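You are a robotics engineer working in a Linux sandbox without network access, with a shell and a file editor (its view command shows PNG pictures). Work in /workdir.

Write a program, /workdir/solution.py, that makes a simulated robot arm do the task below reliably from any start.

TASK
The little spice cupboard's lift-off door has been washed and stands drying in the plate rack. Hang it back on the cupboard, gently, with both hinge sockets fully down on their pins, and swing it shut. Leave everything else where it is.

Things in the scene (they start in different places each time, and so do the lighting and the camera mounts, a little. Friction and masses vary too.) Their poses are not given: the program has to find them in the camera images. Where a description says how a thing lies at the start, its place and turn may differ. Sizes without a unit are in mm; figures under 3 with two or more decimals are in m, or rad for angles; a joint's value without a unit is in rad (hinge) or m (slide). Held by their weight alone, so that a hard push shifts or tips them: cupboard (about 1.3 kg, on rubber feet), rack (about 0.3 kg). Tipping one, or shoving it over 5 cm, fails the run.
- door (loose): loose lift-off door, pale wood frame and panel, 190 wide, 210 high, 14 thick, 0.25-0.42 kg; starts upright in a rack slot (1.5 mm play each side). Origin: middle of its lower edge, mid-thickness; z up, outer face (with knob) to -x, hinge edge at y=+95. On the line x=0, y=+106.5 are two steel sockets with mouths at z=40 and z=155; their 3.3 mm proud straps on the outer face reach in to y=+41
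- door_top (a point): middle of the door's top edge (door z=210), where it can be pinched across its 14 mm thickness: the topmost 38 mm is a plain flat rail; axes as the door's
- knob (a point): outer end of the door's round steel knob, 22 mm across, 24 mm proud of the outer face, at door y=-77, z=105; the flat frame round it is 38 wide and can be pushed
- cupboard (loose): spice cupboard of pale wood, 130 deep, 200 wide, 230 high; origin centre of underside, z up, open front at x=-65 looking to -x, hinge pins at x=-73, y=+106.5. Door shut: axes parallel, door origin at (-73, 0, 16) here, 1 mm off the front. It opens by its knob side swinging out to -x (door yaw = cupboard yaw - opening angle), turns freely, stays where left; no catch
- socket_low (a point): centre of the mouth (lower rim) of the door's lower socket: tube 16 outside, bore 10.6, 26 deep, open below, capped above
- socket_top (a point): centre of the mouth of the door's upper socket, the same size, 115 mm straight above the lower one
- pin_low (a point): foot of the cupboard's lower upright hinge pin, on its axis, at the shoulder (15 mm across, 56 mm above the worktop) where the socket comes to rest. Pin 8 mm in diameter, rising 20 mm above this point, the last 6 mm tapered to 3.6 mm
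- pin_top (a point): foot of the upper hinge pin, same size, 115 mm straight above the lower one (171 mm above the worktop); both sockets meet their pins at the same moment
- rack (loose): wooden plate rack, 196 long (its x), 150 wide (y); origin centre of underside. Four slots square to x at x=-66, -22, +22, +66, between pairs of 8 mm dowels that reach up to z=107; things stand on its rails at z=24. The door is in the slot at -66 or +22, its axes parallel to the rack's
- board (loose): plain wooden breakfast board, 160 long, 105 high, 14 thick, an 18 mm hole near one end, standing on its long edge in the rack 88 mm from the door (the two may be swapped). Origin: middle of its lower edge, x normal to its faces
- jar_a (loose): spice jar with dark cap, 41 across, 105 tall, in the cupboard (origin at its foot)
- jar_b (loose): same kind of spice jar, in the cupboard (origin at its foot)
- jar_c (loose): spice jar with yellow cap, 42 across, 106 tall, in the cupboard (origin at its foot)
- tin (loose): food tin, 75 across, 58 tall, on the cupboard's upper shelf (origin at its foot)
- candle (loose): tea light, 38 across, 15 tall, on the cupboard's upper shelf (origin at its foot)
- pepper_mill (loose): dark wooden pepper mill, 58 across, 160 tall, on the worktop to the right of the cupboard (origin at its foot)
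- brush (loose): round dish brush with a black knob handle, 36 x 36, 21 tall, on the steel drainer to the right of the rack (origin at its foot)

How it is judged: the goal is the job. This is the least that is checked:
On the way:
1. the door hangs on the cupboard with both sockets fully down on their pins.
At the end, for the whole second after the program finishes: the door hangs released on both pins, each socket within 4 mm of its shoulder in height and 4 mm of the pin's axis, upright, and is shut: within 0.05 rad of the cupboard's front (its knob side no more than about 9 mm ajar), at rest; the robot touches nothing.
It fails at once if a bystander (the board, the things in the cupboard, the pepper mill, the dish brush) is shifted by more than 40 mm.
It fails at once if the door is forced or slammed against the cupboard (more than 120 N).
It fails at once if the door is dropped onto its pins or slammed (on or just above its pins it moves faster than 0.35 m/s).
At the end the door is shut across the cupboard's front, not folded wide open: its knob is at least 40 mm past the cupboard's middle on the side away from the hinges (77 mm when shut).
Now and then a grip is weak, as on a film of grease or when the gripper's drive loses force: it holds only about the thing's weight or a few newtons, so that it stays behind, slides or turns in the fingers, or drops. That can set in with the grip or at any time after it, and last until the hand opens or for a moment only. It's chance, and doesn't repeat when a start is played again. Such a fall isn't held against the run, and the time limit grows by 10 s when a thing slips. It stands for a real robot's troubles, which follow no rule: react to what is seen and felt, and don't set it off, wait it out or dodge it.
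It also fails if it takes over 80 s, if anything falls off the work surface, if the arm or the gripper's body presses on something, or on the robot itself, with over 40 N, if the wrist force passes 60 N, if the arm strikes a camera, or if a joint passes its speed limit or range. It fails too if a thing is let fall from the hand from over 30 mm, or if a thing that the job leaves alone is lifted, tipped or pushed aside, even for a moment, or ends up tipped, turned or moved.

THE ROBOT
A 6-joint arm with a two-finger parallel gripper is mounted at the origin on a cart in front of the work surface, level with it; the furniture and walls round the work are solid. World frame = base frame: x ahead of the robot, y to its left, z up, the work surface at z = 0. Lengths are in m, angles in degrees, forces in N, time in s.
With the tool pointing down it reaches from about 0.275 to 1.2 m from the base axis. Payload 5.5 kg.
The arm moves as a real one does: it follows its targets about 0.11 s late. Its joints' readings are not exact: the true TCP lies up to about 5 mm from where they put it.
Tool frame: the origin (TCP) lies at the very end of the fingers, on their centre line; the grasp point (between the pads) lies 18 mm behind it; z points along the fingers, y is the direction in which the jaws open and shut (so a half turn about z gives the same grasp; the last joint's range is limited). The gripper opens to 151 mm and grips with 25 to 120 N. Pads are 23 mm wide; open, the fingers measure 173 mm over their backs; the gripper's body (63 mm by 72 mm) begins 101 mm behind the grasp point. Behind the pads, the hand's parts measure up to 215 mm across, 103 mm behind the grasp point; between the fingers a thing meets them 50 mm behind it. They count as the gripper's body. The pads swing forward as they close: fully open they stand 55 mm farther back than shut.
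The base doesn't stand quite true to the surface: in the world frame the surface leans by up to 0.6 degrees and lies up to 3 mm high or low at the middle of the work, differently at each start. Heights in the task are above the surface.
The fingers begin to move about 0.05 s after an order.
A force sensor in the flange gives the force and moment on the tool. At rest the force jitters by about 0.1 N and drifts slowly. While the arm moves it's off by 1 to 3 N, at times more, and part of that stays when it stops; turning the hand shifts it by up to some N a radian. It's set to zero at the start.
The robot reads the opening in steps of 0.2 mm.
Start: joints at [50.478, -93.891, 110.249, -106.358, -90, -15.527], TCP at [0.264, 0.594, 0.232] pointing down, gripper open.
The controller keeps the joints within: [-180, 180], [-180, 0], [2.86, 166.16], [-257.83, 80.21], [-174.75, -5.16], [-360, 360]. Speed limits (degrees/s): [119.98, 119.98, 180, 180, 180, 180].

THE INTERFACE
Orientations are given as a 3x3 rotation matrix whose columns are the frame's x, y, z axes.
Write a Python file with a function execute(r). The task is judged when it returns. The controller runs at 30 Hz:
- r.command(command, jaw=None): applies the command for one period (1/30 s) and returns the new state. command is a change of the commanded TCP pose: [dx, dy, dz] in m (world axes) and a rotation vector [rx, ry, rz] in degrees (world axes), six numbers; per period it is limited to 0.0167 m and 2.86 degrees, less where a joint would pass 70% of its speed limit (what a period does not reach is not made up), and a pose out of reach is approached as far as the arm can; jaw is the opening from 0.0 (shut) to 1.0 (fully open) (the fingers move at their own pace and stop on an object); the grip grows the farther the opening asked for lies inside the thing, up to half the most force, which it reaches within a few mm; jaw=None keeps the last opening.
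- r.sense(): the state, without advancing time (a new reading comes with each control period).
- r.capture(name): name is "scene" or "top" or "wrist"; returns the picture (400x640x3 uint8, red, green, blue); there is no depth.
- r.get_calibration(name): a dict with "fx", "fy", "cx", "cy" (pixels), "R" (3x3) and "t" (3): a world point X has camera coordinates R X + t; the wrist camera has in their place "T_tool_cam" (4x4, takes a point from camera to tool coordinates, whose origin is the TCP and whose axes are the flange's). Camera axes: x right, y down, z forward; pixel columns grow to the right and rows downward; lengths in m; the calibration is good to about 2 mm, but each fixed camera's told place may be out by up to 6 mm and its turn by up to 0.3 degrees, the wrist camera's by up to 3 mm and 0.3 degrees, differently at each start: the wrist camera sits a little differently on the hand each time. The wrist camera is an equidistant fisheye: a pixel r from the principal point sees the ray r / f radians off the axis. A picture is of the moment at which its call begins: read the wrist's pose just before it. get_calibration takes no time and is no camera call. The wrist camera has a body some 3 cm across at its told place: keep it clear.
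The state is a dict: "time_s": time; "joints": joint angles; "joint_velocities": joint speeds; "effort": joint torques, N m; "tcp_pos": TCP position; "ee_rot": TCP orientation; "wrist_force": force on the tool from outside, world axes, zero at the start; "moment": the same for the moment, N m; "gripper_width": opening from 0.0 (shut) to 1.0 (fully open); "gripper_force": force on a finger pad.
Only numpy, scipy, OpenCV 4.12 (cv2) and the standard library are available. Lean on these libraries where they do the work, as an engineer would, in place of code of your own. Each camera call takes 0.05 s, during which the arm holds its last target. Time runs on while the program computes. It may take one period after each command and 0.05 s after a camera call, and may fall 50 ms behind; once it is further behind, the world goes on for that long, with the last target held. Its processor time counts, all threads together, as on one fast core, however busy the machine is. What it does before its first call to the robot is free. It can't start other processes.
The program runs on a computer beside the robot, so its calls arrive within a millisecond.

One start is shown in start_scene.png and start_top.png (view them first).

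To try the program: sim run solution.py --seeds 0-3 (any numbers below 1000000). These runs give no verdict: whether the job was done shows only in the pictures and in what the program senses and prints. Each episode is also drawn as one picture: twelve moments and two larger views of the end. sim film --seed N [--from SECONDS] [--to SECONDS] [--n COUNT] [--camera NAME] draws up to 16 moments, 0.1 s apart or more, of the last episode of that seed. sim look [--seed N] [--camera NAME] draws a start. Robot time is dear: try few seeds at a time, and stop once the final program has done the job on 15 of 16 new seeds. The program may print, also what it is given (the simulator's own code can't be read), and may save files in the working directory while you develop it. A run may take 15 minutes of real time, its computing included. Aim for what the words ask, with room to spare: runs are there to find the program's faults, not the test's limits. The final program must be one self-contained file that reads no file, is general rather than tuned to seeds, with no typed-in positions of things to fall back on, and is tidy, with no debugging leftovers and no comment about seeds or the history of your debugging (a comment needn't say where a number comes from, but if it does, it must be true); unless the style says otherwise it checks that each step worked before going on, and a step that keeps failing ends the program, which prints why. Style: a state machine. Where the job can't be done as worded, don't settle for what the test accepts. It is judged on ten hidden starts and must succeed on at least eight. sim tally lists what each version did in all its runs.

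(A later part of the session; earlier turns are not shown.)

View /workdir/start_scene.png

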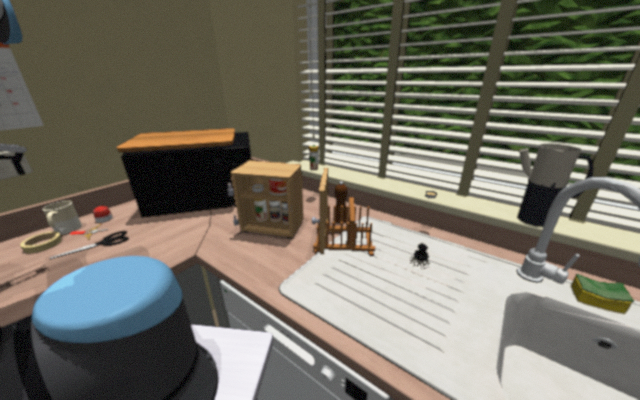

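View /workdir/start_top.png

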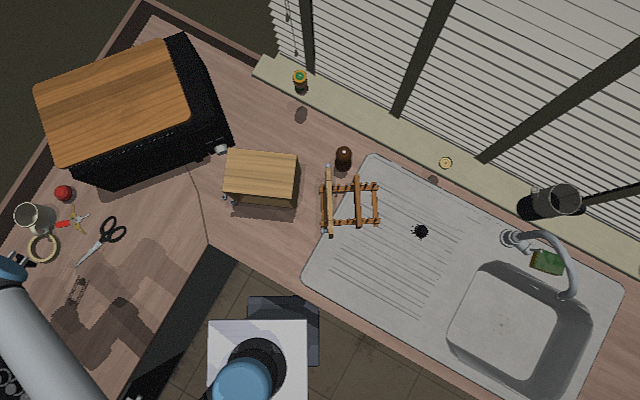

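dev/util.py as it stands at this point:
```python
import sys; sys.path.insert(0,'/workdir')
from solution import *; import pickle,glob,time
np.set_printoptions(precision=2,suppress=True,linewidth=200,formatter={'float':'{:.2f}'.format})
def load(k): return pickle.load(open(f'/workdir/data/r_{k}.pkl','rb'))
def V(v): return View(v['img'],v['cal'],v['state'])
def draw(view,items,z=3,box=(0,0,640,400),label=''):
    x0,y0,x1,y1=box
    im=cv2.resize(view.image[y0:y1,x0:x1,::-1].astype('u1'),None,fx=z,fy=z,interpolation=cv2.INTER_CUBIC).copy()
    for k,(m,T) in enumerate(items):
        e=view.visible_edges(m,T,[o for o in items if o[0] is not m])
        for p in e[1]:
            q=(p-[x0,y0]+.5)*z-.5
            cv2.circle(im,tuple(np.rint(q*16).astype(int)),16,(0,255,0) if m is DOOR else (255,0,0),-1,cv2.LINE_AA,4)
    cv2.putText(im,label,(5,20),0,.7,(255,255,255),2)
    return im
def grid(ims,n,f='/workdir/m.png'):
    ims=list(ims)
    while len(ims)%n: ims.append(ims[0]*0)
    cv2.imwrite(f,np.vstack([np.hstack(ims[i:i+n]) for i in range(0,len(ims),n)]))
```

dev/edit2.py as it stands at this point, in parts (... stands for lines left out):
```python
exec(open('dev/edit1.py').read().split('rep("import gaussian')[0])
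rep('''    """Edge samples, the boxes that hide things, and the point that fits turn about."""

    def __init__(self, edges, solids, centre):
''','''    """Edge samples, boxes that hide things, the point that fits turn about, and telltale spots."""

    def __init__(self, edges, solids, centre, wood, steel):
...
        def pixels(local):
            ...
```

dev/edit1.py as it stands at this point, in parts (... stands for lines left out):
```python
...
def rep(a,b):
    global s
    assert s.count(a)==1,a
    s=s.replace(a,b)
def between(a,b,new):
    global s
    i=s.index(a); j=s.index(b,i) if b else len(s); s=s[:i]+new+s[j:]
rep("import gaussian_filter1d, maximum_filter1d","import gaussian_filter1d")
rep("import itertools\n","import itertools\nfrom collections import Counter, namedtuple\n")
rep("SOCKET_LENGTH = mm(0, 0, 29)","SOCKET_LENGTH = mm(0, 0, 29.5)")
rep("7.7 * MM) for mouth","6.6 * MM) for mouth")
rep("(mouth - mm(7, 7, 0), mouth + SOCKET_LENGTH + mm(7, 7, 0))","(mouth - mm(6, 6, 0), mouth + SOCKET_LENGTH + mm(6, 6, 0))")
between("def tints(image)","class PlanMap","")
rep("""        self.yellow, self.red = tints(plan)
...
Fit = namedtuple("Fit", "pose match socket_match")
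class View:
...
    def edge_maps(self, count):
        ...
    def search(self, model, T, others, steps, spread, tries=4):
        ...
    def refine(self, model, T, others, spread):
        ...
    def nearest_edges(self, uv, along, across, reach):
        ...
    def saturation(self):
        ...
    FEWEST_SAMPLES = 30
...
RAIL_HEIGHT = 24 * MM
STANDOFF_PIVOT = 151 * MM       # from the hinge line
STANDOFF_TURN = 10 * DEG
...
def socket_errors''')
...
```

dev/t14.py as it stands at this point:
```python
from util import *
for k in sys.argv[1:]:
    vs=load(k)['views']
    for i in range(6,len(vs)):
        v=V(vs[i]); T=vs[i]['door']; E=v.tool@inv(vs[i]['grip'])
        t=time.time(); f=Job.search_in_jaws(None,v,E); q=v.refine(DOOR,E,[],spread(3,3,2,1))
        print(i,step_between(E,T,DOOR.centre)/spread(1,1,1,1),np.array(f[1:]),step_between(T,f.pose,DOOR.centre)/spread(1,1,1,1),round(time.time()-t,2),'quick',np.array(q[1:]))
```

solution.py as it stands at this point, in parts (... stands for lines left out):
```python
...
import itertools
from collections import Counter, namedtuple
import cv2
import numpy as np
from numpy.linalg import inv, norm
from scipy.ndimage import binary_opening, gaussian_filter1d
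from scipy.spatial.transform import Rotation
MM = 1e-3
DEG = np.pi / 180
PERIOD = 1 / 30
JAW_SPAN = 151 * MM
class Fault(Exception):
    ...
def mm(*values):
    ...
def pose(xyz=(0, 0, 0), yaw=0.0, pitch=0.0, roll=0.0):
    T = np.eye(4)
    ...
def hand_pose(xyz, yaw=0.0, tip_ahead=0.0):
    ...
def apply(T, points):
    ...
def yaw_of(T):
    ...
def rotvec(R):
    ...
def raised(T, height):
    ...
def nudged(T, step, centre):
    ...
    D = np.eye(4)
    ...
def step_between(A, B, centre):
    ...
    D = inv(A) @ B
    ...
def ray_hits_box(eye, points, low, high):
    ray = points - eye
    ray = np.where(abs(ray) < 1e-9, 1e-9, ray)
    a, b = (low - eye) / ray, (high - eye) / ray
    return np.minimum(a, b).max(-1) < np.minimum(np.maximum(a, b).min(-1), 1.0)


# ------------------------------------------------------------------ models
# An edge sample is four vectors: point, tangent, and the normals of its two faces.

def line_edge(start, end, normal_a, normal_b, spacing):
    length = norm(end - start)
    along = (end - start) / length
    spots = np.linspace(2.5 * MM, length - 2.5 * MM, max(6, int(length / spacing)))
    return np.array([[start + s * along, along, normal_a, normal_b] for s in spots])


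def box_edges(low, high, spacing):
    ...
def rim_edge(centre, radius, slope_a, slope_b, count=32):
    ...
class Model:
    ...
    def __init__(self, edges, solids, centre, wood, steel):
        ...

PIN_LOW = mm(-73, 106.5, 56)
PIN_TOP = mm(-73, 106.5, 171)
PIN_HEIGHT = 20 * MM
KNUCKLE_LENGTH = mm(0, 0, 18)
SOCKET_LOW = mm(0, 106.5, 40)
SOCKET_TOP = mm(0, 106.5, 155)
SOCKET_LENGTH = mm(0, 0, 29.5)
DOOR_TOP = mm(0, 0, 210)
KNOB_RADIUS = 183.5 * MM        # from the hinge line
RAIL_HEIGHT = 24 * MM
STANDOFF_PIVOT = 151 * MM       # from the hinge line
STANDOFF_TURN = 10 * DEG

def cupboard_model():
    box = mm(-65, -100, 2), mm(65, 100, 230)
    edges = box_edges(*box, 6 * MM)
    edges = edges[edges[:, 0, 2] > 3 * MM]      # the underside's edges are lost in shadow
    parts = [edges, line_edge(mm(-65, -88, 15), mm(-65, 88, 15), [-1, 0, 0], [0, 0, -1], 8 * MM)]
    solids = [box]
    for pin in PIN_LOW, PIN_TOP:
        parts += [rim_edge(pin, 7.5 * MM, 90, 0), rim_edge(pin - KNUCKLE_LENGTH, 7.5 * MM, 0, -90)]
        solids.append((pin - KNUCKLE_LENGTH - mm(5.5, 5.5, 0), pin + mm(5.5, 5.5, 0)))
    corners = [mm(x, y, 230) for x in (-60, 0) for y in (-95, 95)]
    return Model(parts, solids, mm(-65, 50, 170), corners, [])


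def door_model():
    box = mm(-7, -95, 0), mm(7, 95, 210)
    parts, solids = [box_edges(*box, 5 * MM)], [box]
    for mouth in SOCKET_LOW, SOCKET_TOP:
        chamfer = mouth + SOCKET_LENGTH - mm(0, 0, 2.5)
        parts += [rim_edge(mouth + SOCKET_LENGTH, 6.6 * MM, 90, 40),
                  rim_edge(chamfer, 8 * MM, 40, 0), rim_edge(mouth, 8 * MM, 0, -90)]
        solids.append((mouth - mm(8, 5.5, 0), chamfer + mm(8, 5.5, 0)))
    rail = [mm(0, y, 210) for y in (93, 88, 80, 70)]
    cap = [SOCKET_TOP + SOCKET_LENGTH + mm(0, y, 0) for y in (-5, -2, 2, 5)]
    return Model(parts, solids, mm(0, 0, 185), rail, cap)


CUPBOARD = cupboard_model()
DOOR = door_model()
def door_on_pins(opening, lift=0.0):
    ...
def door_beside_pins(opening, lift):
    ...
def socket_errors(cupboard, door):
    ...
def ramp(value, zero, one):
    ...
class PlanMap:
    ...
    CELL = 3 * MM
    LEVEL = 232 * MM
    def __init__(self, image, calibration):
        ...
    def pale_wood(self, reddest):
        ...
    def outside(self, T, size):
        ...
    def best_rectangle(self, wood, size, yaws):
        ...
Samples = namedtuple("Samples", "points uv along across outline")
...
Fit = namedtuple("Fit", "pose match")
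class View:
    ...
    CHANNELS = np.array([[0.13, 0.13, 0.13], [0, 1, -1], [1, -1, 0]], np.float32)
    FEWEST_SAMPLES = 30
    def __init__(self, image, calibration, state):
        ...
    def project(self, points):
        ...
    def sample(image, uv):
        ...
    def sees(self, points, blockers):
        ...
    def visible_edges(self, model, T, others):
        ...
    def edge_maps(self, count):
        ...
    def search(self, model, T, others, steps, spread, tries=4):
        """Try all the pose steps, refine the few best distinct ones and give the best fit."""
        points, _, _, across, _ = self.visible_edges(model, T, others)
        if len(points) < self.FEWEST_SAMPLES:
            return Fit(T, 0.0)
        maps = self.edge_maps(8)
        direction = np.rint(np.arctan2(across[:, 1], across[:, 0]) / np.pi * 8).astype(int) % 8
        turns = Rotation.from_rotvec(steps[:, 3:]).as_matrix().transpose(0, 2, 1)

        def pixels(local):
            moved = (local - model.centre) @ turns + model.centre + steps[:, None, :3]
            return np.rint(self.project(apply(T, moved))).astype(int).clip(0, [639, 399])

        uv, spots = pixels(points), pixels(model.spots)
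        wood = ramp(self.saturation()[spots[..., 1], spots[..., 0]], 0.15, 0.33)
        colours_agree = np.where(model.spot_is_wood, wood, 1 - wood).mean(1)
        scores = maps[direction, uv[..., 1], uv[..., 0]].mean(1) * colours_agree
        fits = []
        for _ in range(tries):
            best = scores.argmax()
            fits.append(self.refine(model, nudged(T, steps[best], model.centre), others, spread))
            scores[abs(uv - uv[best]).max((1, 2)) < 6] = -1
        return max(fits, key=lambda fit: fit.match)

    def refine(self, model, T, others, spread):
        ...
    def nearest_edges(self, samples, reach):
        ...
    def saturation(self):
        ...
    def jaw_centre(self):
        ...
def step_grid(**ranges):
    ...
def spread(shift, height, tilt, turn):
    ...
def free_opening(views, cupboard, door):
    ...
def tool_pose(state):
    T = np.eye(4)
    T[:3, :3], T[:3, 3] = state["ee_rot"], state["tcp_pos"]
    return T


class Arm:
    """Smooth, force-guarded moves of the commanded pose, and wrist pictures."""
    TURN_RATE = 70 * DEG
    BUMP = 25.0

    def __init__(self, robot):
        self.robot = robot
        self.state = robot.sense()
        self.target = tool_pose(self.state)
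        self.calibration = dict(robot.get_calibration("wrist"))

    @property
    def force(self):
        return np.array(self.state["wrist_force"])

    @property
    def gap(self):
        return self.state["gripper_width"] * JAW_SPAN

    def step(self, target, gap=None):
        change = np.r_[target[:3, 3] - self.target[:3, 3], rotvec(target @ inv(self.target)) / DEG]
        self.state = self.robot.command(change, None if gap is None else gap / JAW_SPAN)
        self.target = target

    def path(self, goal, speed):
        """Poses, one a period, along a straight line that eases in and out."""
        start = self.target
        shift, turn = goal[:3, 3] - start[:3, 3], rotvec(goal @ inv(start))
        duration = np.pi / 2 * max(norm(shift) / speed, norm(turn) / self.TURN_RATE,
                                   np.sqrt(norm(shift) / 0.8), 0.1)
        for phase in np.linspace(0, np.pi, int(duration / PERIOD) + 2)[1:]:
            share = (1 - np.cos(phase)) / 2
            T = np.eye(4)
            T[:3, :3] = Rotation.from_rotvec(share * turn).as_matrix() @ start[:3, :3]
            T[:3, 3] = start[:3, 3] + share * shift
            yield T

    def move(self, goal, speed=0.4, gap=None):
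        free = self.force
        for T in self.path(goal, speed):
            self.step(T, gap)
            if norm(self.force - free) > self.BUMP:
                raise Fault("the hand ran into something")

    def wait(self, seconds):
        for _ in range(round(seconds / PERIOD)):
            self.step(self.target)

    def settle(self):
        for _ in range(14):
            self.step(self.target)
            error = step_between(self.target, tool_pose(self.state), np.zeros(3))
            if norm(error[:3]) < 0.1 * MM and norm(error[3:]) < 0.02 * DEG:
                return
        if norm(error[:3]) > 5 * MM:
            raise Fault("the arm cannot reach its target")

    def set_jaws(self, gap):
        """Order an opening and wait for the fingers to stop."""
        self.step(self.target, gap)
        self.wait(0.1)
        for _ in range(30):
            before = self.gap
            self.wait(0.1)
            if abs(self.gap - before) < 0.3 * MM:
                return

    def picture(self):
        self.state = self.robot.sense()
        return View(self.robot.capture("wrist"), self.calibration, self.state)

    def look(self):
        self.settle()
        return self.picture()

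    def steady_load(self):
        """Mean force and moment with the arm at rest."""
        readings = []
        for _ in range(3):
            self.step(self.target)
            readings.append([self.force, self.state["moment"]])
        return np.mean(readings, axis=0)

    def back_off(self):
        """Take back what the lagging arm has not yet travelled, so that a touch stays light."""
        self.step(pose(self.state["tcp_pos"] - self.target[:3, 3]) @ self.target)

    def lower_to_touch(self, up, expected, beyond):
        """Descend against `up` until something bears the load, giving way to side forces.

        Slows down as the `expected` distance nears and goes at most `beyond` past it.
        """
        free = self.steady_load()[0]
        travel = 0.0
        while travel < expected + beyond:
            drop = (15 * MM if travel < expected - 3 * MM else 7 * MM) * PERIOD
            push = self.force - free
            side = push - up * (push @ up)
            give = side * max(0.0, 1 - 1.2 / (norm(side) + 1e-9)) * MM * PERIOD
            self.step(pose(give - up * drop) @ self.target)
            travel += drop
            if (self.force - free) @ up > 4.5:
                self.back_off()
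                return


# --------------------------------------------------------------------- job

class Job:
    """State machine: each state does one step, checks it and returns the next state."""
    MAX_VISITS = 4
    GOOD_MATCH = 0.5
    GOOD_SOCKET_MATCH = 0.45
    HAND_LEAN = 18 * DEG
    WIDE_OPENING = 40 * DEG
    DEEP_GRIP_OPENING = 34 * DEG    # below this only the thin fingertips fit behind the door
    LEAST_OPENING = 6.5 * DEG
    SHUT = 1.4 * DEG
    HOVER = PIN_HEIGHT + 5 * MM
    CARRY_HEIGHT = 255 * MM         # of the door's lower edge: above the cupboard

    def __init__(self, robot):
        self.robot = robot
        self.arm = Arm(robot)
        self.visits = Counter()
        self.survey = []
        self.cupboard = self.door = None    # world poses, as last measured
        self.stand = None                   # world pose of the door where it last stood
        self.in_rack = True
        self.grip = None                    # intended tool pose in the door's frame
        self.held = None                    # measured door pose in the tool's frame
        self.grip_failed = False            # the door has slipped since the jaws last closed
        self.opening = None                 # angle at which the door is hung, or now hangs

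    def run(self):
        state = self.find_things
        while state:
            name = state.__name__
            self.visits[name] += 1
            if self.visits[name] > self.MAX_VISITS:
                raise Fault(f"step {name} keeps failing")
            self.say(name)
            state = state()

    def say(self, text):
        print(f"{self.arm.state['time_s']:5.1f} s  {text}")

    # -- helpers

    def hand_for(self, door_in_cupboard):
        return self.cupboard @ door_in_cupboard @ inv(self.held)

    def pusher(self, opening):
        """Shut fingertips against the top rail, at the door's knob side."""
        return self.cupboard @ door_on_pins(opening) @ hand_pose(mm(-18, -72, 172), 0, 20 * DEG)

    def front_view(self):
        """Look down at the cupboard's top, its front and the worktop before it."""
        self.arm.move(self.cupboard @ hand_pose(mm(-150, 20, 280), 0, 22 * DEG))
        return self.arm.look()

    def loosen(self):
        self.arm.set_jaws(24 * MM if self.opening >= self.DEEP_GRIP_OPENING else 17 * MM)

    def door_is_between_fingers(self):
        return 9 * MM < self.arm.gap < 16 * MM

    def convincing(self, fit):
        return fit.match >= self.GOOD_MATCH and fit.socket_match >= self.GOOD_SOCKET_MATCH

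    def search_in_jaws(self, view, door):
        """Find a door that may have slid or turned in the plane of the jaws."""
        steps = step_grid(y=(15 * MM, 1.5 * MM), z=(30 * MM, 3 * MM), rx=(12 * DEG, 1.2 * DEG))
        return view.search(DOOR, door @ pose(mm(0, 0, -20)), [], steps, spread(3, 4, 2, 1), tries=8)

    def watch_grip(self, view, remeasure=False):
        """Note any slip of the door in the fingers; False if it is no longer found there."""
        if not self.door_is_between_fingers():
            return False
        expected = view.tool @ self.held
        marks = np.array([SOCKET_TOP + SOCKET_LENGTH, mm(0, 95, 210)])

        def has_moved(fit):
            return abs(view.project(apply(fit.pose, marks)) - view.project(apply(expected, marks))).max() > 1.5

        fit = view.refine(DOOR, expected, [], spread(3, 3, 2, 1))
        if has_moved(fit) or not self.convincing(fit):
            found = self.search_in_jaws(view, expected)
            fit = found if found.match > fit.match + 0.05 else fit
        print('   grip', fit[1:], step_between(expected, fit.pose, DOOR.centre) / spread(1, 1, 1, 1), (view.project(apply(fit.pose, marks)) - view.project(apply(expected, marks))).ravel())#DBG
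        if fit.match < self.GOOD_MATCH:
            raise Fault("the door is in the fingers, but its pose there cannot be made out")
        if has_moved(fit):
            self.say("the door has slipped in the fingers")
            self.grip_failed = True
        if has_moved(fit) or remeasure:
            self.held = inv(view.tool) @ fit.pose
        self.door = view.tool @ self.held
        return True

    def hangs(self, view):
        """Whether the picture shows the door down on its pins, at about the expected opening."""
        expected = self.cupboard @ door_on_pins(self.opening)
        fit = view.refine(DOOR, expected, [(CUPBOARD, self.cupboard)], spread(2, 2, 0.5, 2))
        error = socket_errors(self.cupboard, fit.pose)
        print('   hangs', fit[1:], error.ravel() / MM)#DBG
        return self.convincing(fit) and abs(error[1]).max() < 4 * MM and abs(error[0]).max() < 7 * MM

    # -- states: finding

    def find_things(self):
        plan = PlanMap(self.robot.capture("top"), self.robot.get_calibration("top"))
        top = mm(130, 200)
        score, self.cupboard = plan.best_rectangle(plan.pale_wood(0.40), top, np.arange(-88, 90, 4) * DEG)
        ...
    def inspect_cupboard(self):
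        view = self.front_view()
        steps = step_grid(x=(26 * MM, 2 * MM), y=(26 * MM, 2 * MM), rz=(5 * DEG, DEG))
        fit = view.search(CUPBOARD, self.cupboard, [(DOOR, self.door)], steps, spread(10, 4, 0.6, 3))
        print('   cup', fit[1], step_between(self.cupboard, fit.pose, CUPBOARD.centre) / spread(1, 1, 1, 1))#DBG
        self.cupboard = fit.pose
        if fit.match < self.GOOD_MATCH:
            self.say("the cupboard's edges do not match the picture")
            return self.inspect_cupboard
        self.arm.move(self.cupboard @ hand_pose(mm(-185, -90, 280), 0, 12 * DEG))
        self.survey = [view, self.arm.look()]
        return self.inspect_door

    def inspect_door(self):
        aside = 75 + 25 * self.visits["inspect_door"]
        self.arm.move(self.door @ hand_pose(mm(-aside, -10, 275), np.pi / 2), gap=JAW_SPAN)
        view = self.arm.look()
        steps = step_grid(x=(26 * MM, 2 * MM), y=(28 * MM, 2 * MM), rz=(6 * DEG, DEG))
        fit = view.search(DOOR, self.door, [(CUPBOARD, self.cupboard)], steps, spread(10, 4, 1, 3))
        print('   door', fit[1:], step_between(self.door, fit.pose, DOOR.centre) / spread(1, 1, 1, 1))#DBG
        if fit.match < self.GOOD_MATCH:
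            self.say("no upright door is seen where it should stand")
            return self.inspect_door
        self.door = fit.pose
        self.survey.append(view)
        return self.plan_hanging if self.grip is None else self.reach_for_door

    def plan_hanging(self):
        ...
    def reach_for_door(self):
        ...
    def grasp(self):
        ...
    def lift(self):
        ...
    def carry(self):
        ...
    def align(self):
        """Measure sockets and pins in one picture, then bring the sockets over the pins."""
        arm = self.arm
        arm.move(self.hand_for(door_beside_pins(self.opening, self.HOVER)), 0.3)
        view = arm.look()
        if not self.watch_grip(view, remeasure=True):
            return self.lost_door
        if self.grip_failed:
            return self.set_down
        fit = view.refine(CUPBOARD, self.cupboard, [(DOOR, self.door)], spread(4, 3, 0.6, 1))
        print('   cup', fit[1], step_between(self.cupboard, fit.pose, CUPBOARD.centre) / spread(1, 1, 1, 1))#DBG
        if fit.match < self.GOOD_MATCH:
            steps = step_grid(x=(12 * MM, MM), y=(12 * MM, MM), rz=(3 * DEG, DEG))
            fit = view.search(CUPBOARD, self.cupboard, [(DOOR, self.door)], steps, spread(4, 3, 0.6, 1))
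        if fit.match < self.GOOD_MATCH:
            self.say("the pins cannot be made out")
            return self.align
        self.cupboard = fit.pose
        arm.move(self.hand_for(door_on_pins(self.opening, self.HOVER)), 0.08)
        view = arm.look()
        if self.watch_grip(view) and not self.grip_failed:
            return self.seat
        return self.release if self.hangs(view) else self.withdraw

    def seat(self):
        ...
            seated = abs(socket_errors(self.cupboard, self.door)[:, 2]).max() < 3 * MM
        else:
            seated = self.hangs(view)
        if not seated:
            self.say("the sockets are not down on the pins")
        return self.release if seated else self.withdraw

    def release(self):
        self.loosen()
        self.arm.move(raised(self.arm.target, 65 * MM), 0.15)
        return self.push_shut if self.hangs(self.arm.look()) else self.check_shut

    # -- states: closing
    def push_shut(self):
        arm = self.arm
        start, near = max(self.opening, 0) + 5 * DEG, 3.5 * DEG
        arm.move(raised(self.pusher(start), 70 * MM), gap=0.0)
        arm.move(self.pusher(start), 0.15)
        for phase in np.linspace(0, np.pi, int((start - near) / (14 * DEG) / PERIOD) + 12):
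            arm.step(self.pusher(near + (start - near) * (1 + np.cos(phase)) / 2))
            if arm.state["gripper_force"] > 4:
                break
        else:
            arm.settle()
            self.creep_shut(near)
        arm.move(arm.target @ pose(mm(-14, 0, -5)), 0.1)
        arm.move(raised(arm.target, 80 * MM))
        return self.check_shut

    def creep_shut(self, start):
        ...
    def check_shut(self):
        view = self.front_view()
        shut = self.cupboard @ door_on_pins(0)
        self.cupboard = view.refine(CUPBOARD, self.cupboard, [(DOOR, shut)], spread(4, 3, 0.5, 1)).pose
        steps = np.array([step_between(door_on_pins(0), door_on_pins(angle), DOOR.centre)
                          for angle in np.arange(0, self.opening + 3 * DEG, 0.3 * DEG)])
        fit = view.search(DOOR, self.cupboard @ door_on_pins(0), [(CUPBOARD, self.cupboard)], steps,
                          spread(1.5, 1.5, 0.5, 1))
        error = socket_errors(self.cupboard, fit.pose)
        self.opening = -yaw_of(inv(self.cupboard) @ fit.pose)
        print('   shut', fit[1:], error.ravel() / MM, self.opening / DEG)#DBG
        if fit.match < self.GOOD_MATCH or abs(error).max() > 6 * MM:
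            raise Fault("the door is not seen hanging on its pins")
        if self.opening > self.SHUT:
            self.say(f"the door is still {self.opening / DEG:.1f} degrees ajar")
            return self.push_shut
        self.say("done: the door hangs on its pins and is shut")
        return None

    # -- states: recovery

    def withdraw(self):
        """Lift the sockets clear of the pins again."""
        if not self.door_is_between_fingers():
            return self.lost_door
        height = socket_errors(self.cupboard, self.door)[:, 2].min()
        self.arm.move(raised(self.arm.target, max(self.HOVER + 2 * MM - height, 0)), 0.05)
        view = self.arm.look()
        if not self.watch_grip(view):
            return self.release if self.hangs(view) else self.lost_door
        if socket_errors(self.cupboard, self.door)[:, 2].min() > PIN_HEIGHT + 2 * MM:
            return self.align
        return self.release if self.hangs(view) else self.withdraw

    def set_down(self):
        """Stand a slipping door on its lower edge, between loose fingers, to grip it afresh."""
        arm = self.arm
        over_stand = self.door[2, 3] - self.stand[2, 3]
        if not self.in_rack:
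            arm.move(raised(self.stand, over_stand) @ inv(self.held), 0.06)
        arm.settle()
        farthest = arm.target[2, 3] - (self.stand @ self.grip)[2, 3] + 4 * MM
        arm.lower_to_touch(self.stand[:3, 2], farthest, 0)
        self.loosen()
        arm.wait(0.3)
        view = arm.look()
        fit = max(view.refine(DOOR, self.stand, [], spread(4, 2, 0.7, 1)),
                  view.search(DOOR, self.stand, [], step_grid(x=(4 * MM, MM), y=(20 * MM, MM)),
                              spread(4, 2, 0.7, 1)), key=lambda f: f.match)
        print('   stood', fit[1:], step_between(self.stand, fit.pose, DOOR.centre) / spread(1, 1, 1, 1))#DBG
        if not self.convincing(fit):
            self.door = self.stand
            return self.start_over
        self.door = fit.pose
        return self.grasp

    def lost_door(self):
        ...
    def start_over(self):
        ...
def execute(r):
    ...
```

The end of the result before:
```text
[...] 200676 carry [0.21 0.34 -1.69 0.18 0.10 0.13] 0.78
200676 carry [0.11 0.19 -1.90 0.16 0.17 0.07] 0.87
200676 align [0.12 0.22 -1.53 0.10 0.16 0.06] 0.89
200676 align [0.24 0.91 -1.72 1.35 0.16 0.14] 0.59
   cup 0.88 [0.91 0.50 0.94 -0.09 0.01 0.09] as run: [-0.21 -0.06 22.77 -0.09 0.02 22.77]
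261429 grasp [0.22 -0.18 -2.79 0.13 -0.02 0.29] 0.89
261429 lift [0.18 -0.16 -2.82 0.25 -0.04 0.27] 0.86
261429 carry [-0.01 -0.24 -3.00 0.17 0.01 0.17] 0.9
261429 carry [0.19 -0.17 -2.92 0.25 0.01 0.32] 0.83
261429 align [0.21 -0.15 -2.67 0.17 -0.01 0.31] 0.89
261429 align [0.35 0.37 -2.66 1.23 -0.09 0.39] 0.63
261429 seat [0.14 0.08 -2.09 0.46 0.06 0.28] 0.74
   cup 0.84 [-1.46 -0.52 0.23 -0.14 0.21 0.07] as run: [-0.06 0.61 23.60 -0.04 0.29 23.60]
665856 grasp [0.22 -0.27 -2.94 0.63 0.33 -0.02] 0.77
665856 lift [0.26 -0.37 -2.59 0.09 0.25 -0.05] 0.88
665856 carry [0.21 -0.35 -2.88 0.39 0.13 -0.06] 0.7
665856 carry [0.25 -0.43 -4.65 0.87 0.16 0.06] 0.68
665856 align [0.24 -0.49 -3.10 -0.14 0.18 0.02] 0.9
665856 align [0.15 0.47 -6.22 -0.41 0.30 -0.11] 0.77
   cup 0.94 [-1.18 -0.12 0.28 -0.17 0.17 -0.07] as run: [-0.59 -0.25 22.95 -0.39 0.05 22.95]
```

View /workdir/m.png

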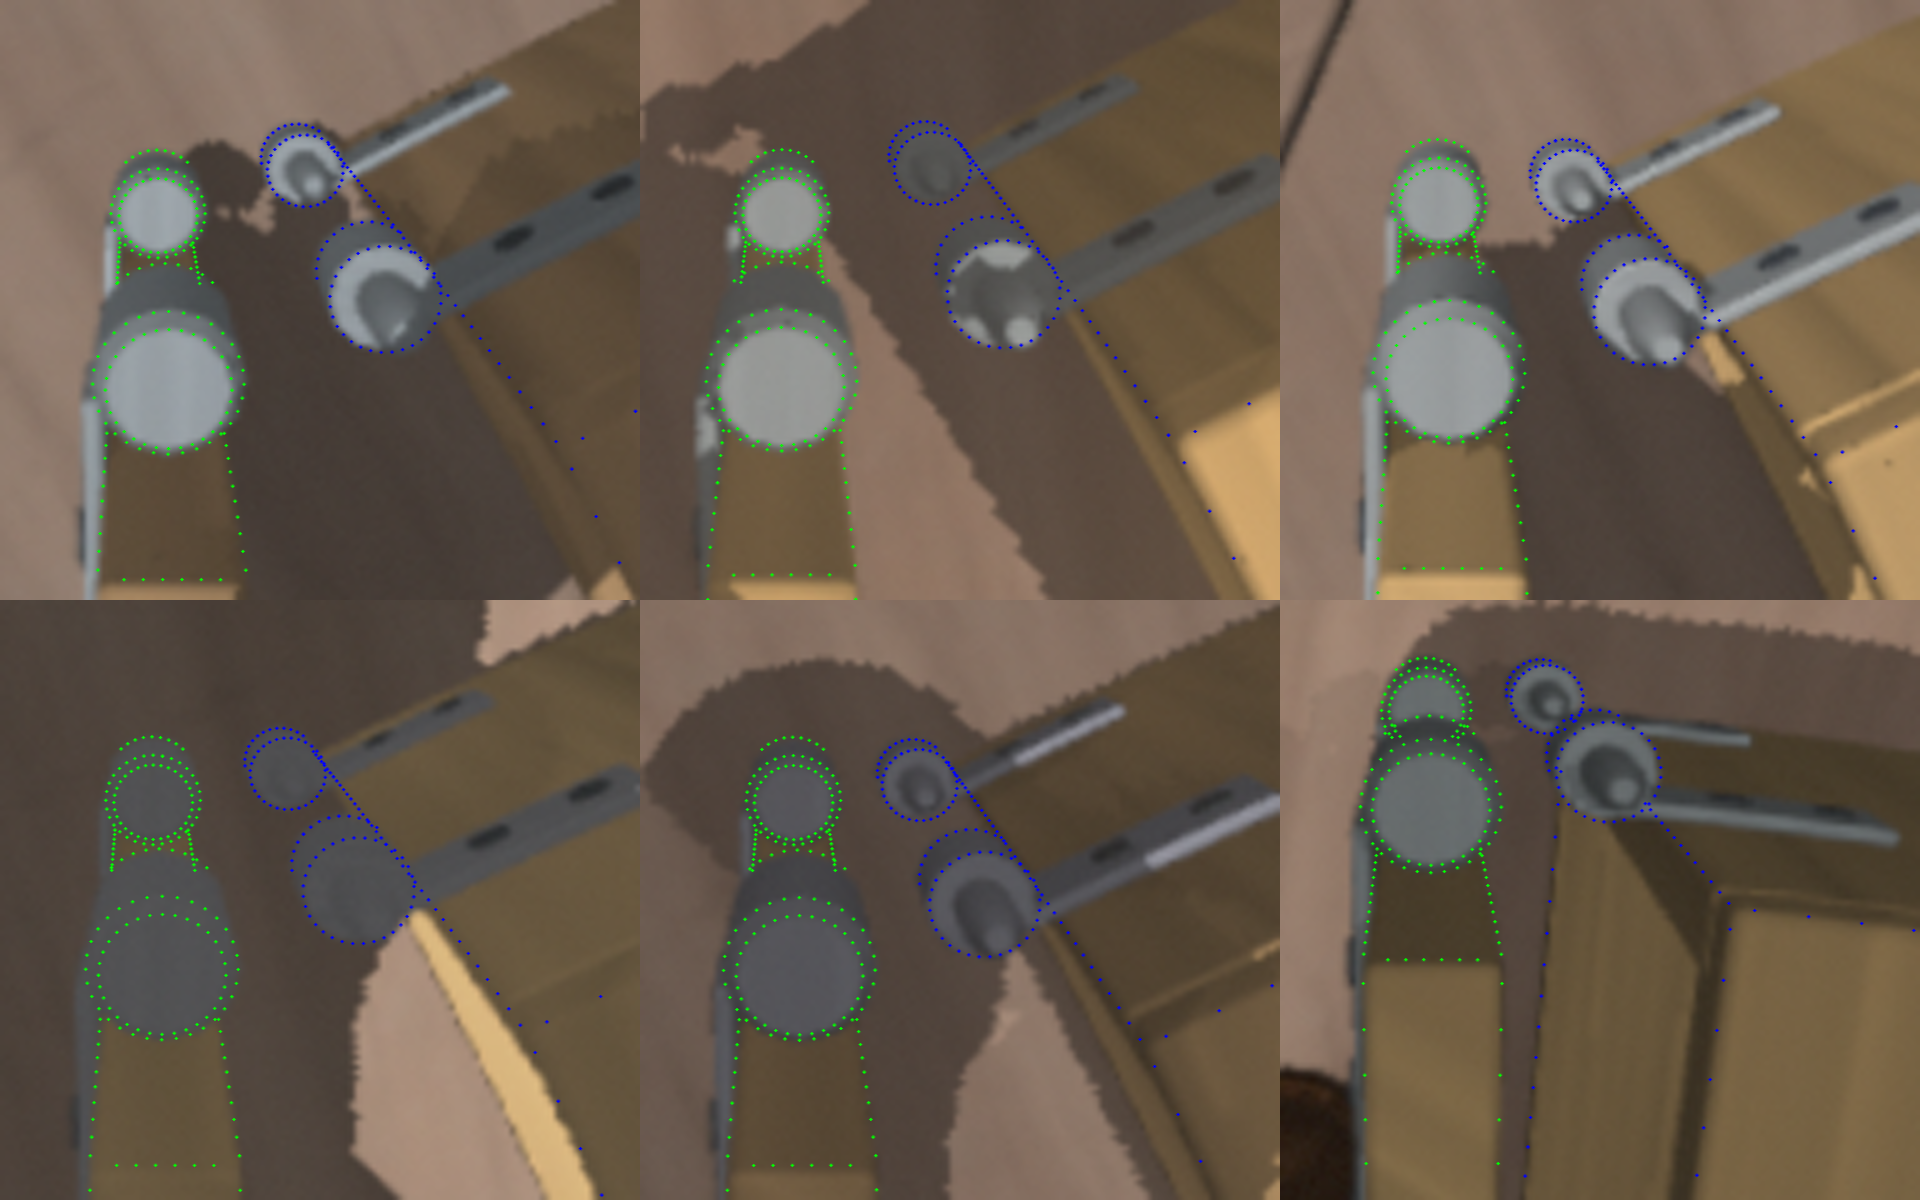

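```bash
cd /workdir; cat > dev/t21.py <<'E'
from util import *
from scipy.optimize import least_squares
U=spread(1,1,1,1)
for k in ['980626','464396','261429']:
    D=load(k); vs=D['views']; i=[n for n,v in enumerate(vs) if v['tag']=='align'][0]; v=V(vs[i]); H=inv(vs[i]['grip'])
    d=v.refine(DOOR,v.tool@H,[],spread(3,3,2,1)).pose
    C=v.search(CUPBOARD,vs[i]['cupboard'],[(DOOR,d)],step_grid(x=(6*MM,MM),y=(6*MM,MM),z=(3*MM,3*MM)),spread(4,3,.6,1)).pose
    L=[s for t,s,c,j in D['log'] if t=='seat']; f0=L[2]['wrist_force']
    n=next(n for n,s in enumerate(L) if s['wrist_force'][2]-f0[2]>2.5); T=tool_pose(L[n])
    print(k,'side force',L[n-8]['wrist_force']-f0,L[n-8]['moment']-L[2]['moment'],'touch: nominal',socket_errors(C,T@H)[0]/MM,'vision',socket_errors(C,T@inv(v.tool)@d).ravel()/MM)
# residuals by part, positive = real edge lies outside the model
acc={}
for k in ['980626','464396','324384','200676','261429']:
    vs=load(k)['views']; i=[n for n,v in enumerate(vs) if v['tag']=='align'][0]; v=V(vs[i]); H=inv(vs[i]['grip'])
    d=v.refine(DOOR,v.tool@H,[],spread(3,.01,2,1)).pose
    sm=v.visible_edges(DOOR,d,[]); f,w=v.nearest_edges(sm,2); g={}
    for p,uv,ac,o,ff,ww in zip(sm.points,sm.uv,sm.across,sm.outline,f,w):
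        if ww<.3: continue
        if p[1]>.096: out=p-[0,.1065,p[2]]; key=(round(p[2]*1e3),'far' if out[1]<-.004 else 'near' if out[1]>.004 else 'side')
        elif abs(p[0])>.0069: out=np.array([p[0],0,0]); key=('top' if p[2]>.209 else 'vert',int(np.sign(p[0])))
        else: out=np.array([0,1.,0]); key=('end',round(p[2]*1e3))
        out=out/norm(out); sc=(v.project(apply(d,p+out*MM))-uv)@ac; g.setdefault(key,[]).append(ff/sc)
    for key in g: acc.setdefault(key,[]).append(np.median(g[key]))
for key in acc: print(key,np.array(acc[key]))
E
python3 dev/t21.py
```

```text
980626 side force [2.46 1.13 0.89] [0.83 -1.02 -0.01] touch: nominal [-0.77 -1.68 -3.20] vision [-2.34 -3.23 -5.05 -1.13 -1.47 -5.07]
464396 side force [2.00 1.71 0.59] [1.00 -1.09 -0.02] touch: nominal [-0.94 -1.94 -3.10] vision [-3.16 -3.10 -6.31 -1.47 -1.66 -6.33]
261429 side force [0.10 0.09 0.56] [-0.02 0.03 0.02] touch: nominal [0.01 0.16 -2.50] vision [-0.08 0.59 -4.86 -0.07 0.28 -4.86]
('end', 210) [-0.47 -0.43 -0.33 -0.52]
('top', -1) [0.01 -0.05 0.00 -0.01 -0.02]
('top', 1) [0.03 -0.01 -0.01 0.04 0.01]
('vert', -1) [-0.17 -0.12 -0.20 -0.09 -0.20]
('vert', 1) [-0.08 -0.15 -0.12 -0.05 -0.16]
(70, 'side') [-0.16 -0.07 -0.21 -0.34]
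(70, 'near') [-0.14 -0.13 1.42 0.91]
(70, 'far') [-0.32 -0.42 -0.29 -0.39]
(67, 'side') [0.04 -0.01 -0.19 0.01 -0.09]
(67, 'near') [-1.68 -1.65 -0.46 -0.69]
(67, 'far') [-0.35 -0.44 -0.32 -0.57 -0.16]
(40, 'near') [-0.46 -0.18 -0.70 -0.16 -0.70]
(184, 'side') [-0.12 -0.20 -0.12 -0.22]
(184, 'near') [-0.12 -0.17 -0.22 -0.40]
(184, 'far') [-0.06 -0.25 -0.24 -0.24]
(182, 'side') [0.07 0.11 0.03 -0.00 0.12]
(182, 'near') [0.11 0.04 0.02 -0.22]
(182, 'far') [-0.22 -0.31 -0.27 -0.11 -0.10]
(155, 'near') [-0.23 -0.30 -0.37 -0.40 -0.57]
```

```bash
cd /workdir; cat > dev/t22.py <<'E'
from util import *
from scipy.optimize import least_squares
U=spread(1,1,1,1)
obs=[];base=[]
for k in ['980626','464396','261429']:
    D=load(k); vs=D['views']; i=[n for n,v in enumerate(vs) if v['tag']=='align'][0]; v=V(vs[i]); H=inv(vs[i]['grip'])
    d=v.refine(DOOR,v.tool@H,[],spread(3,3,2,1)).pose
    C=v.search(CUPBOARD,vs[i]['cupboard'],[(DOOR,d)],step_grid(x=(6*MM,MM),y=(6*MM,MM),z=(3*MM,3*MM)),spread(4,3,.6,1)).pose
    L=[s for t,s,c,j in D['log'] if t=='seat']; f0=L[2]['wrist_force']
    n=next(n for n,s in enumerate(L) if s['wrist_force'][2]-f0[2]>2.5); T=tool_pose(L[n])
    H=inv(v.tool)@d; dz=-socket_errors(C,T@H)[0,2]-.3*MM; H=H@pose((0,0,dz))
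    side=[n for n,x in enumerate(vs) if x['tag']=='inspect_door'][0]; g=[n for n,x in enumerate(vs) if x['tag']=='lift'][0]-1
    for j in (side,side+1,i-1,i):
        w=V(vs[j]); T0=w.tool@H if j>g else V(vs[g]).tool@H
        f=w.refine(DOOR,T0,[(CUPBOARD,C)] if j<g else [],spread(4,4,2,1)); sm=w.visible_edges(DOOR,f.pose,[]); fo,wt=w.nearest_edges(sm,2); m=wt>.5
        print(k,vs[j]['tag'],step_between(T0,f.pose,DOOR.centre)/U,f.match)
        obs.append((w,T0,sm.points[m],(sm.uv+sm.across*fo[:,None])[m],sm.across[m],.3 if j>g else 1.5))
names='halfthick end top bottom disc_r disc_z ch_r ch_z mouth_r mouth_z'.split()
def res(x):
    q=x[:10]*MM; o=[]
    for n,(w,T0,P,uv,ac,sz) in enumerate(obs):
        p=P.copy(); sock=P[:,1]>.096; b=~sock
        p[:,0]+=b*(abs(P[:,0])>.0069)*np.sign(P[:,0])*q[0]; p[:,1]+=b*(abs(P[:,1])>.0949)*np.sign(P[:,1])*q[1]
        p[:,2]+=b*(P[:,2]>.2099)*q[2]+b*(P[:,2]<.0001)*q[3]
        h=(P[:,2]-.04+.001)%.115-.001; out=np.c_[P[:,0],P[:,1]-.1065,0*h]; out/=norm(out,axis=1,keepdims=True)
        for m,a in((h>.029,4),((h>.02)&(h<.029),6),(h<.01,8)): p+=(sock&m)[:,None]*(out*q[a]+[0,0,q[a+1]])
        s=x[10+6*n:16+6*n]; o+=[((w.project(apply(nudged(T0,s*U,DOOR.centre),p))-uv)*ac).sum(1)]
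    pri=[x[10+6*n+2]/o_[5]*.8 for n,o_ in enumerate(obs)]
    return np.r_[np.concatenate(o),np.repeat(pri,25)/5,x[:10]*[.3,.3,3,.3,.3,.3,.3,.3,.3,3]]
s=least_squares(res,np.zeros(10+6*len(obs)),loss='cauchy',f_scale=.35)
print(dict(zip(names,s.x[:10].round(2).tolist()))); print(s.x[10:].reshape(-1,6))
E
python3 dev/t22.py
```

```text
980626 inspect_door [1.29 0.48 -4.14 -0.54 -0.24 0.04] 0.865979381443299
980626 grasp [-0.34 0.16 -4.64 -0.13 -0.05 0.04] 0.84
980626 carry [0.09 -0.10 -5.13 -0.03 0.02 0.09] 0.8938053097345132
980626 align [0.04 0.08 -4.39 -0.03 0.00 0.03] 0.8849557522123894
464396 inspect_door [1.89 1.09 -4.12 -0.23 0.10 -0.23] 0.7910447761194029
464396 grasp [0.11 0.17 -5.83 -0.14 0.23 -0.24] 0.7952755905511811
464396 carry [0.17 -0.08 -6.35 -0.02 0.02 0.10] 0.875
464396 align [0.02 0.02 -5.93 -0.01 -0.00 0.01] 0.8839285714285714
261429 inspect_door [1.70 2.04 -3.20 -0.54 -0.06 -0.03] 0.8177339901477833
261429 reach_for_door [-0.34 0.24 -3.87 -0.08 0.16 -0.18] 0.7795275590551181
261429 carry [0.03 -0.04 -4.90 0.09 0.01 0.05] 0.8347826086956521
261429 align [0.10 -0.02 -4.62 0.00 -0.00 0.06] 0.8869565217391304
{'halfthick': -0.19, 'end': -0.36, 'top': -0.06, 'bottom': 0.48, 'disc_r': -0.32, 'disc_z': 0.46, 'ch_r': -0.27, 'ch_z': 0.18, 'mouth_r': -0.69, 'mouth_z': -0.01}
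[[0.21 0.56 -1.03 -0.45 -0.30 0.20]
 [-0.42 1.33 0.42 -0.23 -0.06 0.00]
 [-0.04 1.38 0.02 -0.26 -0.00 0.04]
 [-0.07 1.38 0.06 -0.25 -0.02 -0.01]
 [0.97 1.21 -1.68 -0.25 0.07 -0.10]
 [0.17 1.45 -0.19 -0.26 0.19 -0.24]
 [0.16 1.64 -0.04 -0.29 0.01 0.09]
 [0.03 1.64 -0.03 -0.27 -0.00 0.01]
 [0.92 2.18 -0.96 -0.49 -0.07 0.07]
 [-0.30 1.12 0.17 -0.23 0.02 -0.17]
 [-0.06 1.26 0.01 -0.19 -0.00 0.00]
 [-0.06 1.23 0.04 -0.23 -0.01 -0.03]]
```

```bash
cd /workdir; cat > dev/edit5.py <<'E'
exec(open('dev/edit1.py').read().split('rep("import gaussian')[0])
rep("# An edge sample is four vectors: point, tangent, and the normals of its two faces.\n","""# An edge sample is four vectors: point, tangent, and the normals of its two faces.
# Small parts are sized as they appear in the pictures, a few tenths of a millimetre under size.
""")
rep("box = mm(-7, -95, 0), mm(7, 95, 210)","box = mm(-6.8, -94.7, 0), mm(6.8, 94.7, 210)")
rep("SOCKET_LENGTH = mm(0, 0, 29.5)","SOCKET_LENGTH = mm(0, 0, 30)")
rep("mm(0, 0, 2.5)","mm(0, 0, 2.8)")
rep("6.6 * MM, 90, 40","6.3 * MM, 90, 40")
rep("rim_edge(chamfer, 8 * MM, 40, 0), rim_edge(mouth, 8 * MM, 0, -90)","rim_edge(chamfer, 7.75 * MM, 40, 0), rim_edge(mouth, 7.4 * MM, 0, -90)")
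rep("(mouth - mm(8, 5.5, 0), chamfer + mm(8, 5.5, 0))","(mouth - mm(7.6, 5.3, 0), chamfer + mm(7.6, 5.3, 0))")
rep("rim_edge(pin, 7.5 * MM, 90, 0), rim_edge(pin - KNUCKLE_LENGTH, 7.5 * MM, 0, -90)","rim_edge(pin, 7.3 * MM, 90, 0), rim_edge(pin - KNUCKLE_LENGTH, 7.3 * MM, 0, -90)")
rep("mean(1) * colours_agree","mean(1) * (colours_agree + 0.1)")
rep("    BUMP = 25.0\n","")
rep("speed=0.4, gap=None):","speed=0.4, gap=None, bump=25.0):")
rep("> self.BUMP:","> bump:")
between("    def lower_to_touch","# --------------------------------------------------------------------- job",'''    def lower_to_touch(self, up, distance, slow_from):
        """Descend against `up`, giving way to side forces; True once something bears the load."""
        free = self.steady_load()[0]
        start = self.target[:3, 3] @ up

        def give_way(drop):
            push = self.force - free
            side = push - up * (push @ up)
            speed = max(norm(side) - 1.2, 0) * 1.2 * MM
            self.step(pose((speed * side / (norm(side) + 1e-9) - up * drop) * PERIOD) @ self.target)
            return speed > 0

        for _ in range(5):
            while (self.force - free) @ up < 4.5:
                travel = start - self.target[:3, 3] @ up
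                if travel > distance:
                    return False
                give_way(15 * MM if travel < slow_from else 7 * MM)
            travel = start - self.target[:3, 3] @ up
            self.back_off()
            if travel > slow_from or not any([give_way(0) for _ in range(10)][4:]):
                break
        return True


''')
rep("    GOOD_SOCKET_MATCH = 0.45\n","    CLEAR_MATCH = 0.7\n")
between("    def convincing","    def search_in_jaws","")
rep("[], steps, spread(3, 4, 2, 1), tries=8)","[(CUPBOARD, self.cupboard)], steps,\n                           spread(3, 4, 2, 1), tries=8)")
rep("fit = view.refine(DOOR, expected, [], spread(3, 3, 2, 1))","fit = view.refine(DOOR, expected, [(CUPBOARD, self.cupboard)], spread(3, 1.5, 2, 1))")
rep("or not self.convincing(fit):\n            found","or fit.match < self.CLEAR_MATCH:\n            found")
between("    def hangs(","    # -- states: finding",'''    def height_on_pins(self, view):
        """Height of the sockets above the shoulders; NaN if the door is not seen on the hinge line."""
        steps = step_grid(x=(MM, MM), y=(2 * MM, MM), z=(28 * MM, MM))
        fit = view.search(DOOR, self.cupboard @ door_on_pins(self.opening, 12 * MM),
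                          [(CUPBOARD, self.cupboard)], steps, spread(0.7, 3, 0.3, 1))
        error = socket_errors(self.cupboard, fit.pose)
        print('   on pins', fit[1:], error.ravel() / MM)#DBG
        if fit.match < 0.4 or abs(error[:, :2]).max() > 6 * MM:
            return np.nan
        return error[1, 2]

    def hangs(self, view):
        return abs(self.height_on_pins(view)) < 7 * MM

''')
between("        fit = view.refine(CUPBOARD, self.cupboard, [(DOOR, self.door)], spread(4, 3, 0.6, 1))","    def release(self)",'''        steps = step_grid(x=(9 * MM, MM), y=(9 * MM, MM), z=(3 * MM, 3 * MM), rz=(DEG, DEG))
        fit = view.search(CUPBOARD, self.cupboard, [(DOOR, self.door)], steps, spread(4, 3, 0.6, 1), tries=6)
        print('   cup', fit[1], step_between(self.cupboard, fit.pose, CUPBOARD.centre) / spread(1, 1, 1, 1))#DBG
        if fit.match < self.GOOD_MATCH:
            self.say("the pins cannot be made out")
            return self.align
        self.cupboard = fit.pose
        arm.move(self.hand_for(door_on_pins(self.opening, self.HOVER)), 0.08)
        arm.settle()
        return self.seat

    def seat(self):
        arm = self.arm
        touched = (self.door_is_between_fingers()
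                   and arm.lower_to_touch(self.cupboard[:3, 2], self.HOVER + 6 * MM, self.HOVER - 4 * MM))
        view = arm.look()
        felt_height = socket_errors(self.cupboard, view.tool @ self.held)[1, 2]
        print('   seat', touched, socket_errors(self.cupboard, view.tool @ self.held).ravel() / MM, self.height_on_pins(view) / MM)#DBG
        if (touched and abs(felt_height) < 6 * MM) or self.hangs(view):
            return self.release
        self.say("the sockets are not down on the pins")
        return self.withdraw

''')
between("    def withdraw","    def set_down",'''    def withdraw(self):
        """Lift the sockets clear of the pins and take them aside for a fresh look."""
        arm = self.arm
        if not self.door_is_between_fingers():
            return self.lost_door
        felt_height = socket_errors(self.cupboard, arm.target @ self.held)[1, 2]
        height = np.fmin(felt_height, self.height_on_pins(arm.look()))
        rise = max(self.HOVER + 2 * MM - height, 0)
        arm.move(raised(arm.target, rise), 0.05)
        if self.height_on_pins(arm.look()) < PIN_HEIGHT:
            self.say("the door has stayed on the pins")
            return self.seat
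        arm.move(self.hand_for(door_beside_pins(self.opening, felt_height + rise)), 0.04, bump=6.0)
        return self.align

''')
rep("arm.lower_to_touch(self.stand[:3, 2], farthest, 0)","arm.lower_to_touch(self.stand[:3, 2], farthest, over_stand - 6 * MM)")
between("        fit = max(view.refine(DOOR, self.stand","        print('   stood'","""        steps = step_grid(x=(4 * MM, MM), y=(20 * MM, MM), ry=(DEG, DEG))
        fit = view.search(DOOR, self.stand, [(CUPBOARD, self.cupboard)], steps, spread(4, 2, 0.7, 1))
""")
rep("if not self.convincing(fit):","if fit.match < self.GOOD_MATCH:")
open('solution.py','w').write(s)
E
python3 dev/edit5.py
cat > dev/t23.py <<'E'
from util import *
U=spread(1,1,1,1)
class J(Job):
    def __init__(s): pass
for k in ['980626','464396','324384','200676','261429','665856']:
    D=load(k); vs=D['views']; i=[n for n,v in enumerate(vs) if v['tag']=='align'][0]; v=V(vs[i]); H=inv(vs[i]['grip'])
    d=v.refine(DOOR,v.tool@H,[],spread(3,3,2,1)); print(k,step_between(v.tool@H,d.pose,DOOR.centre)/U,d.match); d=d.pose
    j=J(); j.opening=vs[i]['opening']; f=v.search(CUPBOARD,vs[i]['cupboard'],[(DOOR,d)],step_grid(x=(9 * MM, MM), y=(9 * MM, MM), z=(3 * MM, 3 * MM), rz=(DEG, DEG)),spread(4,3,.6,1),6); j.cupboard=f.pose
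    print('  cup',f.match)
    for n in range(i+1,min(len(vs),i+4)):
        w=V(vs[n]); print('  ',vs[n]['tag'],'kin',socket_errors(j.cupboard,w.tool@inv(v.tool)@d).ravel()/MM,end=''); j.height_on_pins(w)
    if vs[-1]['tag'] in('push','check_shut'):
        j.front_view=lambda:V(vs[-1]); j.say=print
        try: j.check_shut()
        except Fault as e: print(e)
E
python3 dev/t23.py | sed 's/np.float64//g; s/\(\.[0-9][0-9]\)[0-9]*/\1/g'; sed -i 's/Job.search_in_jaws(None,/Job.search_in_jaws(type("J",(),{"cupboard":vs[i]["cupboard"]}),/' dev/t14.py;  python3 dev/t14.py 292592 936939
```

```text
980626 [0.18 -0.17 3.40 -0.49 0.06 0.12] 0.86
  cup 0.84
   align kin [-2.01 -3.14 26.07 -0.40 -0.84 26.03]   on pins ((0.75),) [0.05 -0.66 26.28 0.06 -0.31 26.28]
   seat kin [-1.62 -3.02 -1.42 -0.10 -0.75 -1.45]   on pins ((0.64),) [-0.09 -0.45 -1.41 -0.03 -0.43 -1.41]
   release kin [-1.70 -2.88 63.42 -0.17 -0.60 63.38]   on pins ((0.74),) [-0.25 -0.29 -0.61 -0.92 -1.21 -0.61]
   shut ((0.77),) [1.52 -1.61 0.37 0.67 -1.96 0.37] 1.29
done: the door hangs on its pins and is shut
464396 [-0.57 -0.28 2.06 -0.45 0.03 0.14] 0.86
  cup 0.84
   align kin [-2.91 -2.85 24.47 -0.87 -0.97 24.44]   on pins ((0.66),) [-0.86 -0.78 23.65 -0.53 -0.66 23.65]
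   seat kin [-2.37 -2.91 -2.51 -0.46 -1.03 -2.54]   on pins ((0.65),) [0.56 0.80 3.31 0.82 0.65 3.31]
   release kin [-3.11 -3.35 62.18 -1.16 -1.46 62.15]   on pins ((0.73),) [1.29 2.01 12.94 1.08 1.36 12.94]
   shut ((0.81),) [0.50 0.78 -0.70 -0.04 -0.78 -0.71] -0.15
done: the door hangs on its pins and is shut
324384 [-0.06 0.83 2.23 -0.14 0.03 -0.05] 0.89
  cup 0.9
   align kin [0.03 3.18 27.70 0.26 4.53 27.69]   on pins ((0.71),) [0.20 3.63 24.83 -0.19 4.06 24.83]
   seat kin [-0.16 2.84 17.60 0.10 4.22 17.59]   on pins ((0.68),) [0.78 3.43 15.76 0.19 3.88 15.76]
   withdraw kin [0.02 3.12 30.01 0.25 4.46 30.01]   on pins ((0.72),) [0.19 3.55 27.47 -0.08 4.02 27.46]
200676 [0.00 1.34 2.43 0.05 0.15 -0.00] 0.90
  cup 0.84
   align kin [0.56 0.58 26.47 0.69 0.81 26.47]   on pins ((0.61),) [0.92 0.93 26.62 0.79 0.91 26.62]
261429 [0.14 0.98 1.69 -0.04 -0.02 0.28] 0.87
  cup 0.83
   align kin [0.42 0.85 27.42 0.83 1.00 27.42]   on pins ((0.72),) [0.89 1.35 26.96 0.89 1.02 26.96]
   seat kin [0.37 0.74 -1.07 0.75 0.89 -1.07]   on pins ((0.74),) [1.07 1.78 1.10 1.16 1.47 1.10]
   withdraw kin [0.13 0.55 29.48 0.55 0.69 29.48]   on pins ((0.79),) [0.37 0.68 28.42 0.45 0.51 28.42]
665856 [0.27 0.30 0.85 -0.09 0.11 0.03] 0.85
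  cup 0.95
   align kin [-0.19 0.53 26.82 -0.17 0.79 26.82]   on pins ((0.85),) [-0.18 1.41 19.50 -0.03 1.21 19.50]
   release kin [0.75 0.05 92.21 0.68 0.33 92.21]   on pins ((0.72),) [-0.00 1.89 13.00 -0.14 0.69 13.00]
   check_shut kin [111.91 -86.36 192.55 37.99 -86.66 165.65]   on pins ((0.28),) [3.36 0.94 -7.86 2.76 0.56 -7.87]
   shut ((0.86),) [-0.67 0.53 -0.11 -0.45 -1.19 -0.13] -0.09
done: the door hangs on its pins and is shut
6 [-0.02 2.65 -28.36 5.69 0.00 -0.00] [0.88] [0.10 0.18 -1.00 0.05 -0.07 0.34] 0.62 quick [0.27]
7 [0.01 -4.23 -9.47 1.23 -0.00 0.00] [0.88] [0.31 2.07 5.77 -0.47 -0.05 0.53] 0.48 quick [0.87]
8 [-0.01 -3.42 -12.29 -0.78 0.01 0.00] [0.90] [0.42 1.80 5.69 -0.41 -0.03 0.57] 0.58 quick [0.86]
9 [-0.02 4.44 -22.68 -0.62 0.00 0.00] [0.79] [0.14 1.48 4.95 -0.39 -0.00 0.34] 0.43 quick [0.25]
10 [-0.01 2.95 -23.48 3.15 -0.00 -0.00] [0.89] [0.08 0.88 1.49 -0.15 -0.03 0.34] 0.45 quick [0.41]
11 [0.02 0.63 -4.01 1.56 -0.00 0.00] [0.89] [0.07 1.20 2.88 -0.24 -0.04 0.39] 0.49 quick [0.89]
12 [-0.01 2.44 -8.12 -4.00 0.00 0.00] [0.88] [0.16 1.13 4.04 -0.30 -0.01 0.42] 0.46 quick [0.52]
6 [-0.02 2.66 -28.37 5.69 0.00 -0.00] [0.86] [0.31 0.36 0.50 -0.20 -0.09 0.38] 0.56 quick [0.37]
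7 [0.01 -4.22 -9.47 1.23 -0.00 0.00] [0.87] [0.08 1.72 5.86 -0.55 -0.09 0.29] 0.43 quick [0.86]
8 [-0.02 -3.41 -12.30 -0.78 0.01 0.00] [0.84] [0.09 1.18 4.32 -0.37 -0.08 0.26] 0.45 quick [0.83]
9 [-0.04 4.41 -22.69 -0.62 0.01 0.00] [0.77] [0.29 1.71 7.50 -0.58 -0.13 0.37] 0.45 quick [0.39]
10 [-0.01 2.95 -23.48 3.14 -0.00 -0.00] [0.85] [0.17 -0.25 -1.86 -0.08 -0.09 0.29] 0.51 quick [0.36]
11 [0.02 0.64 -4.00 1.56 -0.00 0.00] [0.89] [0.08 1.03 3.44 -0.34 -0.10 0.31] 0.46 quick [0.88]
12 [-0.01 2.46 -8.12 -4.00 0.00 0.01] [0.85] [0.09 1.04 4.99 -0.46 -0.09 0.28] 0.44 quick [0.61]
```

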